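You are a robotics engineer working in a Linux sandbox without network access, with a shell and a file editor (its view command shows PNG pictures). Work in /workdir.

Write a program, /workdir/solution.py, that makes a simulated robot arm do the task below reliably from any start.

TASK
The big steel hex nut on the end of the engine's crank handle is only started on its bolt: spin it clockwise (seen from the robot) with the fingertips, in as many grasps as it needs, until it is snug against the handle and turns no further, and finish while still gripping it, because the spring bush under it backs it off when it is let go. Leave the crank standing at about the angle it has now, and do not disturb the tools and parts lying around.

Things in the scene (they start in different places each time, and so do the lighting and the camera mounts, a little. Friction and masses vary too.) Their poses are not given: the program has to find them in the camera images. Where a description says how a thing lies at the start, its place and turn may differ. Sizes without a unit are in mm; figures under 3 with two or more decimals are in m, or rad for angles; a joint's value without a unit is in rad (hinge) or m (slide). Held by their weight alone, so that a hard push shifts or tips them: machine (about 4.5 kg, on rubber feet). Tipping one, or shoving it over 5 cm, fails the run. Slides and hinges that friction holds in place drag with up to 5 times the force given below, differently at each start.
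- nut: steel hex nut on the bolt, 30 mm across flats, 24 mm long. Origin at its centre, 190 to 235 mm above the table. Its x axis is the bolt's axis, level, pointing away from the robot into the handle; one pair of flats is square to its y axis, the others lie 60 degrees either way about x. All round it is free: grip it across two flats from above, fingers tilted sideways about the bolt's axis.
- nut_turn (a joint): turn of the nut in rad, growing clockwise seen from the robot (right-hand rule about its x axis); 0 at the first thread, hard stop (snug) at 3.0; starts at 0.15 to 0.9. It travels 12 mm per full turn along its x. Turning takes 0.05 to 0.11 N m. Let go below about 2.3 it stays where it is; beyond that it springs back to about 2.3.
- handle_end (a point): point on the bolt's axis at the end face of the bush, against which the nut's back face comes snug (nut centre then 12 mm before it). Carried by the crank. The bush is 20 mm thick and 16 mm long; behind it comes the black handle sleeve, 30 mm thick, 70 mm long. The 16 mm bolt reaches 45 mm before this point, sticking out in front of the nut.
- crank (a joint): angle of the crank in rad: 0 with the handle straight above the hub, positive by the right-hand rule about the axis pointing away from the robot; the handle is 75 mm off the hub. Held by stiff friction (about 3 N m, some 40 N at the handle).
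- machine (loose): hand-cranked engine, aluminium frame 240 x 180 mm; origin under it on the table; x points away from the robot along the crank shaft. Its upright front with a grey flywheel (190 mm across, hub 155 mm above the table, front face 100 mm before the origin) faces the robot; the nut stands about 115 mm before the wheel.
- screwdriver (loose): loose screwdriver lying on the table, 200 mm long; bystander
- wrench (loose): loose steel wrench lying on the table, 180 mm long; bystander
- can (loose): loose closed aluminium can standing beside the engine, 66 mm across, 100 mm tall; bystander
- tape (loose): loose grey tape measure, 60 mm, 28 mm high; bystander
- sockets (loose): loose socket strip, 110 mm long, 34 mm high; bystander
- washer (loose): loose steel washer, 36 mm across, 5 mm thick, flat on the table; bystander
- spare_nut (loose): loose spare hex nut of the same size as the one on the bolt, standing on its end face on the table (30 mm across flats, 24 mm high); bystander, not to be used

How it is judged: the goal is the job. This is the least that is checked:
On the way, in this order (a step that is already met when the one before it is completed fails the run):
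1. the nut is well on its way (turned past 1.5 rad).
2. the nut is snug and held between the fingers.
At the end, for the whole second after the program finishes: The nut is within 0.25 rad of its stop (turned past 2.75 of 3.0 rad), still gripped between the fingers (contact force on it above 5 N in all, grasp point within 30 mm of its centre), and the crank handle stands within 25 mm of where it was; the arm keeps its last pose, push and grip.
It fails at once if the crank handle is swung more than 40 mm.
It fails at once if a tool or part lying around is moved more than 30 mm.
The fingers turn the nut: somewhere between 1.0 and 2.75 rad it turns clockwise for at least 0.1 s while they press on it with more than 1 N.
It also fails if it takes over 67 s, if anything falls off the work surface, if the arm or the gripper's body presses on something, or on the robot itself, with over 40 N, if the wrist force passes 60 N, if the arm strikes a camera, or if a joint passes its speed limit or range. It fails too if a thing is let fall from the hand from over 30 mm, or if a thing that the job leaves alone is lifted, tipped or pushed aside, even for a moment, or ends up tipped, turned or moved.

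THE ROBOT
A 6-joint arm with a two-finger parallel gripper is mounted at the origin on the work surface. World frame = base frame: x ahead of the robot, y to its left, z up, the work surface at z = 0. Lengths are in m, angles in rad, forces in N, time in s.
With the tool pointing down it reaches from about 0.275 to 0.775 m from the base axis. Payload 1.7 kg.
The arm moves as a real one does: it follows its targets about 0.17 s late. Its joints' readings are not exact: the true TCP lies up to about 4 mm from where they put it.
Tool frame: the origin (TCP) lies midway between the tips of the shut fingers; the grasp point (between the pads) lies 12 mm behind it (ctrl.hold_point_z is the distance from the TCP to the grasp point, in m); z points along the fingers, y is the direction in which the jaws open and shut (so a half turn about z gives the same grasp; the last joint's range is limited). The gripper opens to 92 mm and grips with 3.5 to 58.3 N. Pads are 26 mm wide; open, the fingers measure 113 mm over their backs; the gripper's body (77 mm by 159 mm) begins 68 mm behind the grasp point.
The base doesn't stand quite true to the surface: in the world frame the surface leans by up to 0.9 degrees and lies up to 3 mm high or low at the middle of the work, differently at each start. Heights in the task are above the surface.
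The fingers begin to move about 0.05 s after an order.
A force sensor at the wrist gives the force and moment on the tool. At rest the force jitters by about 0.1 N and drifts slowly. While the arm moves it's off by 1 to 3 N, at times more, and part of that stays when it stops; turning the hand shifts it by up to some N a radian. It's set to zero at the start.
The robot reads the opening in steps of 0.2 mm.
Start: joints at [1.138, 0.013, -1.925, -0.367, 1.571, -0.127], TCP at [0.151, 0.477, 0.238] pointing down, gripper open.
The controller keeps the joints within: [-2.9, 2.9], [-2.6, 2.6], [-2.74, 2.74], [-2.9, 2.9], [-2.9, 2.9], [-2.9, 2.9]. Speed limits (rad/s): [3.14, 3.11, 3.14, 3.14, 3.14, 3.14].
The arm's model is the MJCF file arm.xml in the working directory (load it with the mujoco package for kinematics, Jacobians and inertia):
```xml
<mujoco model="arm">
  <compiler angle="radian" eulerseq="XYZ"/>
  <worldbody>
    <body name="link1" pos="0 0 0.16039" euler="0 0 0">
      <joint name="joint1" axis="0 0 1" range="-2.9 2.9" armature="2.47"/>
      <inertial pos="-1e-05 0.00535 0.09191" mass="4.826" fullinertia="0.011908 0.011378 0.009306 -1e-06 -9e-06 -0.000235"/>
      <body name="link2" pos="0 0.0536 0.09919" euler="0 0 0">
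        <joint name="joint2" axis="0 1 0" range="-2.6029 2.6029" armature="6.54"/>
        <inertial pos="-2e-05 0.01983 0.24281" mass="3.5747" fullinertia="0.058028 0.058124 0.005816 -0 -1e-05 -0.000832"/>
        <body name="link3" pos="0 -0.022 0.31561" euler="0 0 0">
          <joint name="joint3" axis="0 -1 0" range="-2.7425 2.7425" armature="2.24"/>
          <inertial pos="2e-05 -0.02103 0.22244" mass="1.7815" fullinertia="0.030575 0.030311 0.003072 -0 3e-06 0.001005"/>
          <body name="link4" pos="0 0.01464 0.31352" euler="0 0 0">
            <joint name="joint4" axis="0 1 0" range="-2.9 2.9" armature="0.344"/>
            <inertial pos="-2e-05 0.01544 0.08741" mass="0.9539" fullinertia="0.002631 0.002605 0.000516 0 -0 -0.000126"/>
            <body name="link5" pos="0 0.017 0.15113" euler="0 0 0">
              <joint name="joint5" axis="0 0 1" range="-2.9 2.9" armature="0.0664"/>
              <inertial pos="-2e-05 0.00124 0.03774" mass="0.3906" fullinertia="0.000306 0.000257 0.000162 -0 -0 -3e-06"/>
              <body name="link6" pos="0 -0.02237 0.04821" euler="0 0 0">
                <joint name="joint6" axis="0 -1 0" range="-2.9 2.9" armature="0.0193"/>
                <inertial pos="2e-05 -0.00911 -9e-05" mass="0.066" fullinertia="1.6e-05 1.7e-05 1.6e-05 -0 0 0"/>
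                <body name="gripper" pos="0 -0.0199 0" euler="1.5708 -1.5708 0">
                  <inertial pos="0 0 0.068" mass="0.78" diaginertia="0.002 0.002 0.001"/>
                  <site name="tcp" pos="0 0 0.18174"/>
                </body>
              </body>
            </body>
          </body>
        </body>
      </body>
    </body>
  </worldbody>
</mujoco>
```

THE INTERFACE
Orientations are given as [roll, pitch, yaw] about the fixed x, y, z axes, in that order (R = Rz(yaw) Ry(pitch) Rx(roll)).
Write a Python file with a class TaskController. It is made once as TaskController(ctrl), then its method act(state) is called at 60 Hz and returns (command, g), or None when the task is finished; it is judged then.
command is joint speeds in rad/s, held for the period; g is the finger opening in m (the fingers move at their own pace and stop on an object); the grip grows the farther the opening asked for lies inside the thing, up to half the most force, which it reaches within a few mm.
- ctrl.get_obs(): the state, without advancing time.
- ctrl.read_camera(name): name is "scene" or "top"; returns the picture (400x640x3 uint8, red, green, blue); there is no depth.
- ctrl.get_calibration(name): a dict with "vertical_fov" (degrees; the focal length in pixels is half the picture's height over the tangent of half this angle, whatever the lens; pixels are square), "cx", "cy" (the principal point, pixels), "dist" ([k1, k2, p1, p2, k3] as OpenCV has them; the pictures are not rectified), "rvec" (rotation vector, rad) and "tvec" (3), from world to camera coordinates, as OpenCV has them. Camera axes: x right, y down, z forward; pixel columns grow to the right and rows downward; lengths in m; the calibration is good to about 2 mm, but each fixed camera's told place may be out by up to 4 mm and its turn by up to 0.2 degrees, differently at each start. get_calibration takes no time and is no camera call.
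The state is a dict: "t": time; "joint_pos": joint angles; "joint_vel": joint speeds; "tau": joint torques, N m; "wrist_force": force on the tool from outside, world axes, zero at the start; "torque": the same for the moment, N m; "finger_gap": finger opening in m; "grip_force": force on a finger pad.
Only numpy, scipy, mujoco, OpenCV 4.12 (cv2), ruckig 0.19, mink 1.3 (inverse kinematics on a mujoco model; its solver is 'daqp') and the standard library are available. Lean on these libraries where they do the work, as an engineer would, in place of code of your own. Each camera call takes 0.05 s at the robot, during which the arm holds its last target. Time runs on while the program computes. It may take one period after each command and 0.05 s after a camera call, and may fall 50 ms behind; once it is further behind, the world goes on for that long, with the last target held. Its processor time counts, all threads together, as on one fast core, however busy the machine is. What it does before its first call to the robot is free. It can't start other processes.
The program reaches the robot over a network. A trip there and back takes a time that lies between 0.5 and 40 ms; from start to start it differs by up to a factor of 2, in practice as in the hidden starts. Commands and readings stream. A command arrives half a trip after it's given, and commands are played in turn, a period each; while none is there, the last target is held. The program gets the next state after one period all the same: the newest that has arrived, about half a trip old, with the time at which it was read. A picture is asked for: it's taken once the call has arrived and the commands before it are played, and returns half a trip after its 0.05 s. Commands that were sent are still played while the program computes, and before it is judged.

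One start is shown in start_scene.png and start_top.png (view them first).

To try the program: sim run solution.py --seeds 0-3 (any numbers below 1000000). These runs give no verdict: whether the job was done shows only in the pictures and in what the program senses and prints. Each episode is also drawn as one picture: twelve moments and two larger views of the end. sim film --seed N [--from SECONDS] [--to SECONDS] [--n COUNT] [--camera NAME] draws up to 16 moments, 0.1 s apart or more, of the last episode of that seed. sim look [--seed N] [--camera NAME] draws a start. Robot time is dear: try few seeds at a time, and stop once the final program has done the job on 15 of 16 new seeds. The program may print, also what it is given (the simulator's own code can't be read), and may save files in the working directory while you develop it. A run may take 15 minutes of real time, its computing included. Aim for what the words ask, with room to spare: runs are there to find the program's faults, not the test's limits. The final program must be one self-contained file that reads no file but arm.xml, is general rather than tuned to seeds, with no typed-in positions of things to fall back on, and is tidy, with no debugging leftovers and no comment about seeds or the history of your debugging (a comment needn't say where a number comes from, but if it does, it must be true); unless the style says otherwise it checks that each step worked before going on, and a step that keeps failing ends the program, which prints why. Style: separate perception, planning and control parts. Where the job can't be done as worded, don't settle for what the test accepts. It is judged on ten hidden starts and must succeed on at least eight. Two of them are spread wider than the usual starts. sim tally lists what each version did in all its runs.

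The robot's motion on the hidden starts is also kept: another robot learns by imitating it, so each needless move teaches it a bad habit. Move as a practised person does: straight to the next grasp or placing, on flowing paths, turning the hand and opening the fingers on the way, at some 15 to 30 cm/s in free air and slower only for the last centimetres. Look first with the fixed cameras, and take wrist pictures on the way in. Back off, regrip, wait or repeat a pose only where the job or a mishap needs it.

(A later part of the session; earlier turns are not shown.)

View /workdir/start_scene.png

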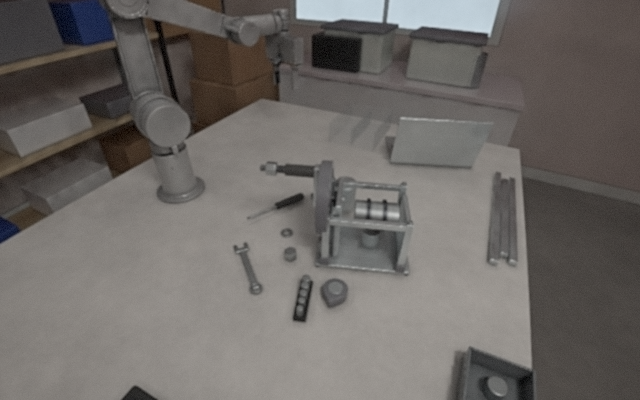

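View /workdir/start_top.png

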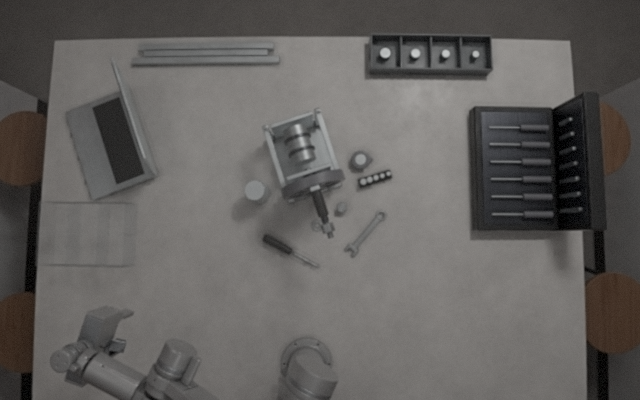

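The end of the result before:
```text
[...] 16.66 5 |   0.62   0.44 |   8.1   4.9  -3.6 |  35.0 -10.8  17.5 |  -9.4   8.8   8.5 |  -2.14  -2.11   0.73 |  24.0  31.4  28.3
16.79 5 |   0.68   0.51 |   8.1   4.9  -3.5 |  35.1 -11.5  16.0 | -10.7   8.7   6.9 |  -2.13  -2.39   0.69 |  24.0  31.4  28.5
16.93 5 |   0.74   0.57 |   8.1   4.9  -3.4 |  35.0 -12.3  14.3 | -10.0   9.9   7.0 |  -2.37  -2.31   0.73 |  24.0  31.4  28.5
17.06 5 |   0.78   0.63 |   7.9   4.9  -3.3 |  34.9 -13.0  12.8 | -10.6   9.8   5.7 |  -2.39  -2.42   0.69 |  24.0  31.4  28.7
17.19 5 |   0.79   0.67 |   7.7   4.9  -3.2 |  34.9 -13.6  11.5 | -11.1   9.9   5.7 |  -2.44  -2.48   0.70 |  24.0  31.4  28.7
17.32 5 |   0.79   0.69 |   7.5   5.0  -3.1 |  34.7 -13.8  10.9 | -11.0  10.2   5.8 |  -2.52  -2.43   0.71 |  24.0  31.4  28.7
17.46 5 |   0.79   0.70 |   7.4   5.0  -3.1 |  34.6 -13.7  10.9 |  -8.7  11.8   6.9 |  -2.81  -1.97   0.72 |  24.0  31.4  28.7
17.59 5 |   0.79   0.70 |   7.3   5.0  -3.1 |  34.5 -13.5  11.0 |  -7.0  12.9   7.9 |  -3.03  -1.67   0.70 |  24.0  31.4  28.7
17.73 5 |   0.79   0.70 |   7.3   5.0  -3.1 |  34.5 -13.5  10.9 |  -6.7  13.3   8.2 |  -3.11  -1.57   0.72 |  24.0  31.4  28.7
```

```bash
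cd /workdir; cp logs/last.pkl logs/x1.pkl; cat > pl.py <<'E'
import numpy as np,cv2
COL=[(0,0,220),(0,150,0),(220,0,0),(0,160,200),(200,0,200),(160,160,0),(0,0,0)]
def plot(panels,fn,W=1500,H=190):
    out=[]
    for name,t,Y in panels:
        Y=np.asarray(Y,float).reshape(len(t),-1);im=np.full((H,W,3),255,np.uint8);lo,hi=Y.min(),Y.max();hi+=1e-9
        X=lambda x:60+(x-t[0])/(t[-1]-t[0])*(W-70);Z=lambda y:H-12-(y-lo)/(hi-lo)*(H-24)
        for s in range(int(t[0])+1,int(t[-1])+1): cv2.line(im,(int(X(s)),0),(int(X(s)),H),(225,225,225));cv2.putText(im,str(s),(int(X(s)),H-2),0,.35,(0,0,0))
        for y in list(np.linspace(lo,hi,5)): cv2.line(im,(60,int(Z(y))),(W,int(Z(y))),(235,235,235));cv2.putText(im,'%.3g'%y,(2,int(Z(y))+4),0,.4,(0,0,0))
        if lo<0<hi: cv2.line(im,(60,int(Z(0))),(W,int(Z(0))),(150,150,150))
        for k,y in enumerate(Y.T): cv2.polylines(im,[np.c_[X(t),Z(y)].astype(np.int32)],False,COL[k],1,cv2.LINE_AA)
        cv2.putText(im,name,(70,14),0,.5,(0,0,0));im[-1]=0;out.append(im)
    cv2.imwrite(fn,np.vstack(out))
E
cat > id.py <<'E'
import pickle;from pl import *
L,h=pickle.load(open('logs/x1.pkl','rb'));L=[l for l in L[1:] if l['t']<9.1]
t=np.array([l['t'] for l in L]);qc=np.array([l['q'] for l in L]);q=np.array([l['joint_pos'] for l in L]);tau=np.array([l['tau'] for l in L])
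print(np.unique(np.diff(t).round(4),return_counts=True))
P=[]
for j in range(6):
    m=t<5.3
    lags=np.arange(.1,.3,.002);e=[np.std((np.interp(t-l,t,qc[:,j])-q[:,j])[m]) for l in lags];l=lags[np.argmin(e)];print(j,l,min(e))
    v=np.gradient(np.interp(t-.19,t,qc[:,j]),1/60)
    P.append((f'j{j+1} err mrad (red), 10*v (green), dtau(blue)',t,np.c_[1e3*(q[:,j]-np.interp(t-.19,t,qc[:,j])),v*10,tau[:,j]-tau[0,j]]))
plot(P,'pics/p.png',H=250)
E
python id.py
```

View /workdir/pics/p.png

```text
(array([0.0166, 0.0167]), array([168, 337]))
0 0.18600000000000008 0.0011581692845063576
1 0.2000000000000001 0.0028182555135503316
2 0.1980000000000001 0.002151118343202052
3 0.1920000000000001 0.0036183975893991104
4 0.18800000000000008 0.0012019822496397278
5 0.1920000000000001 0.002248444930728018
```

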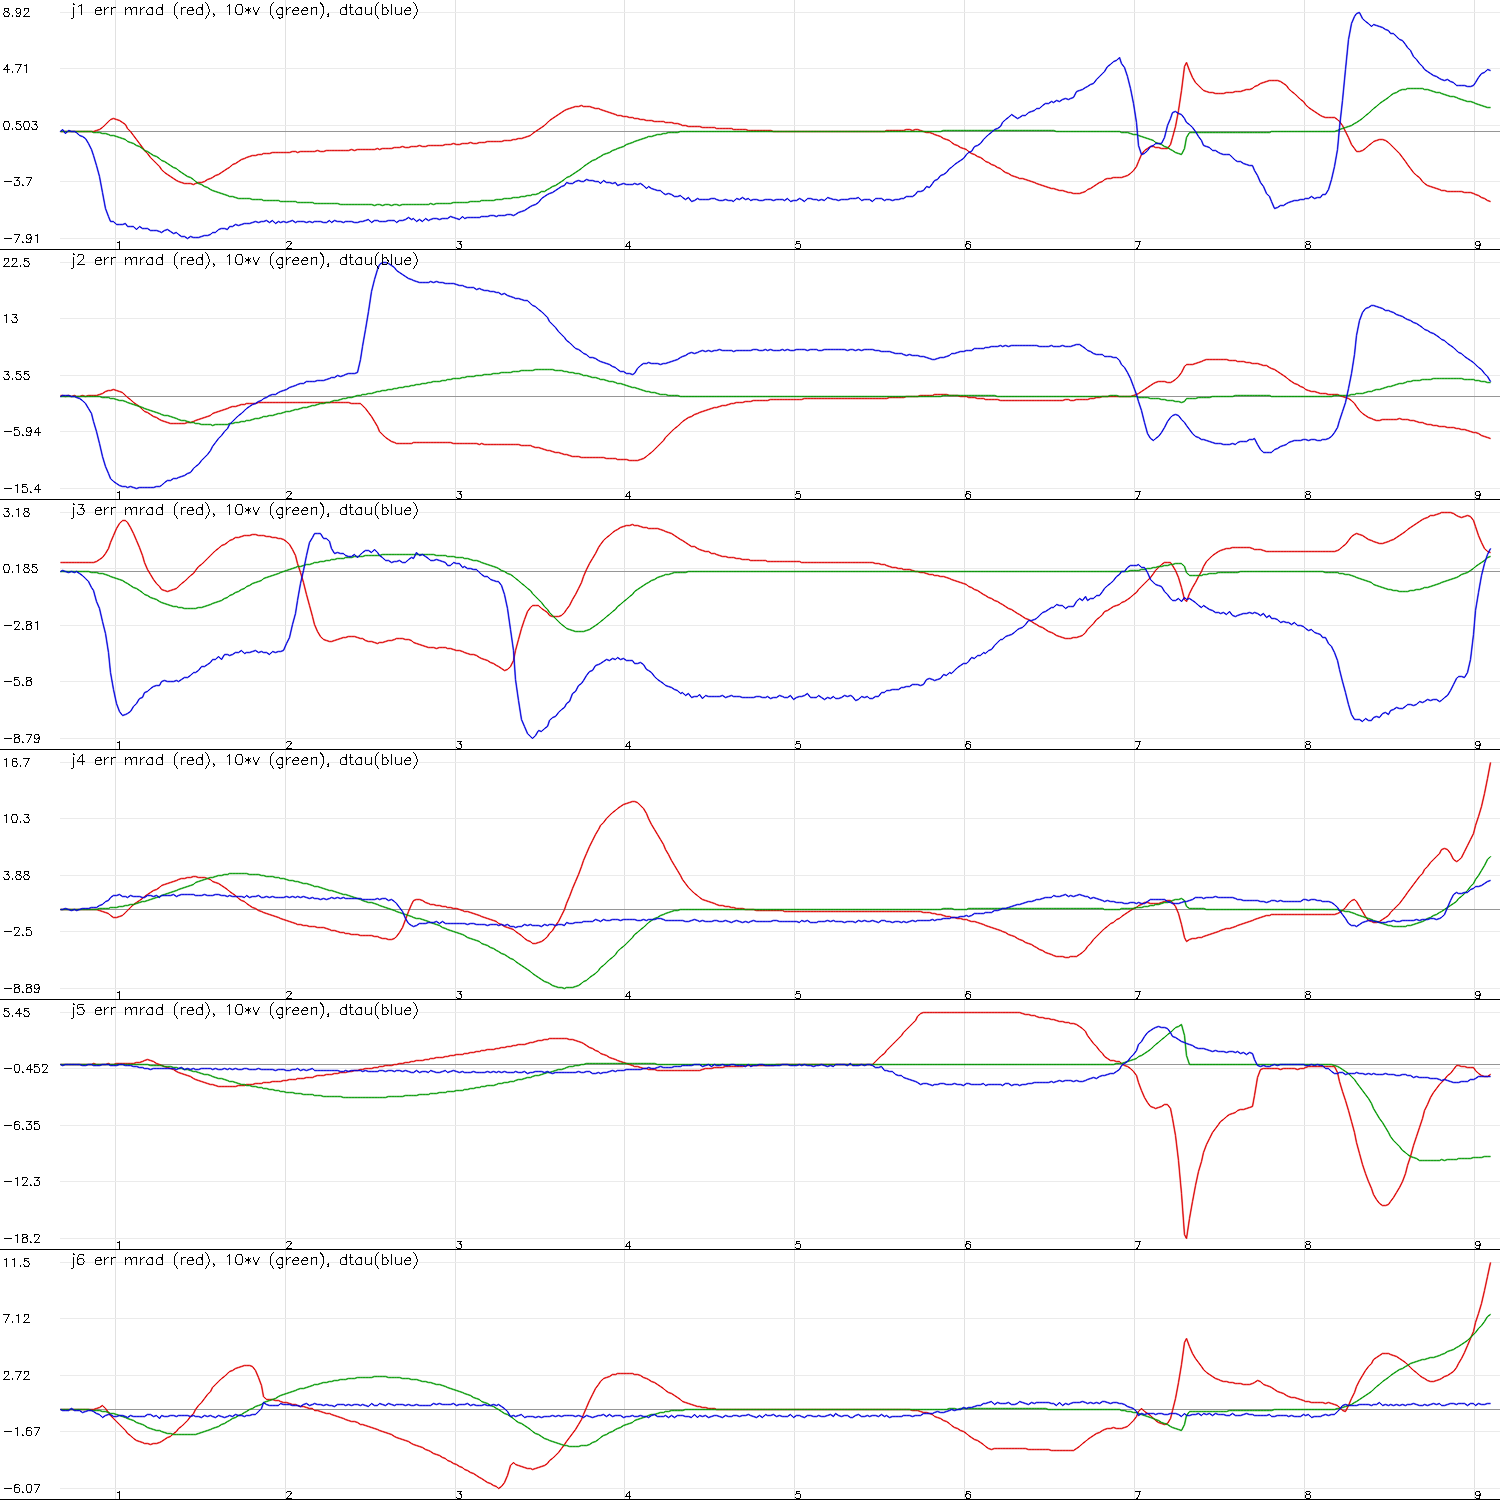

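```bash
cd /workdir; cat > x2.py <<'E'
import pickle
class TaskController:
    def __init__(s,ctrl):
        s.c=ctrl;s.arm=Arm(ctrl.hold_point_z);s.gen=s.run();s.log=[];s.ph=0
    def act(s,st):
        s.st=st
        r=next(s.gen,None)
        if r is None: pickle.dump((s.log,dict(yaw=0.8,end=s.cc)),open('logs/x2.pkl','wb'))
        else: s.log.append(dict(st,q=s.q.copy(),g=r[1],ph=s.ph))
        return r
    def go(s,p,R,g=.05):
        q,_=s.arm.solve(s.q,p,R);return s.j(q)
    def j(s,q):
        v=(q-s.q)/DT;s.q=q;return v,.05
    def run(s):
        s.q=np.array(s.st['joint_pos']);s.cc=c=np.array([.3,.33,.33])
        for i in range(15): yield s.j(s.q)
        for p,R in approach_path(*s.arm.pose(s.q),c,hand_rotation(.8,-.6)): yield s.go(p,R)
        for i in range(50): yield s.j(s.q)
        for d in (.002,.01,-.002,-.01,.02,-.02):
            yield s.j(s.q+d)
            for i in range(50): yield s.j(s.q)
        for sg in(1,-1):
            for i in range(70): yield s.j(s.q+sg*.012*DT)
        a=-.6
        for D,v in((1.3,.5),(-1.3,1)):
            for d in profile(D,v,2*v,8*v): yield s.go(c,hand_rotation(.8,a+d))
            a+=D
            for i in range(40): yield s.j(s.q)
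E
cat p_head.py p_plan.py x2.py > x.py; sim run x.py --seeds 1; cat > id.py <<'E'
import pickle,mujoco;from pl import *
L,h=pickle.load(open('logs/x2.pkl','rb'))
t=np.array([l['t'] for l in L]);qc=np.array([l['q'] for l in L]);q=np.array([l['joint_pos'] for l in L]);tau=np.array([l['tau'] for l in L])
m=mujoco.MjModel.from_xml_path('arm.xml');d=mujoco.MjData(m);G=[]
for x in q: d.qpos[:]=x;mujoco.mj_forward(m,d);G.append(d.qfrc_bias.copy())
tau=tau-G
k=(t>2.8)&(t<11.3);i0=np.argmax(k)
P=[]
for j in range(6):
    P.append((f'j{j+1} cmd, q mrad, tau',t[k],np.c_[1e3*(qc[k,j]-qc[i0,j]),1e3*(q[k,j]-qc[i0,j]),tau[k,j]*[1,1,1,5,10,10][j]]))
plot(P,'pics/p.png',H=280,W=1800)
E
python id.py
```

View /workdir/pics/p.png

```text
seed 1: ran (18.67 s)
  peaks (forces smoothed over 0.04 s; joint_speed as a share of its limit): {'wrist_N': 1.45, 'joint_speed': 0.32}
seed 1 drawn, picture: /workdir/pics/film_22_1.png
1 run
```

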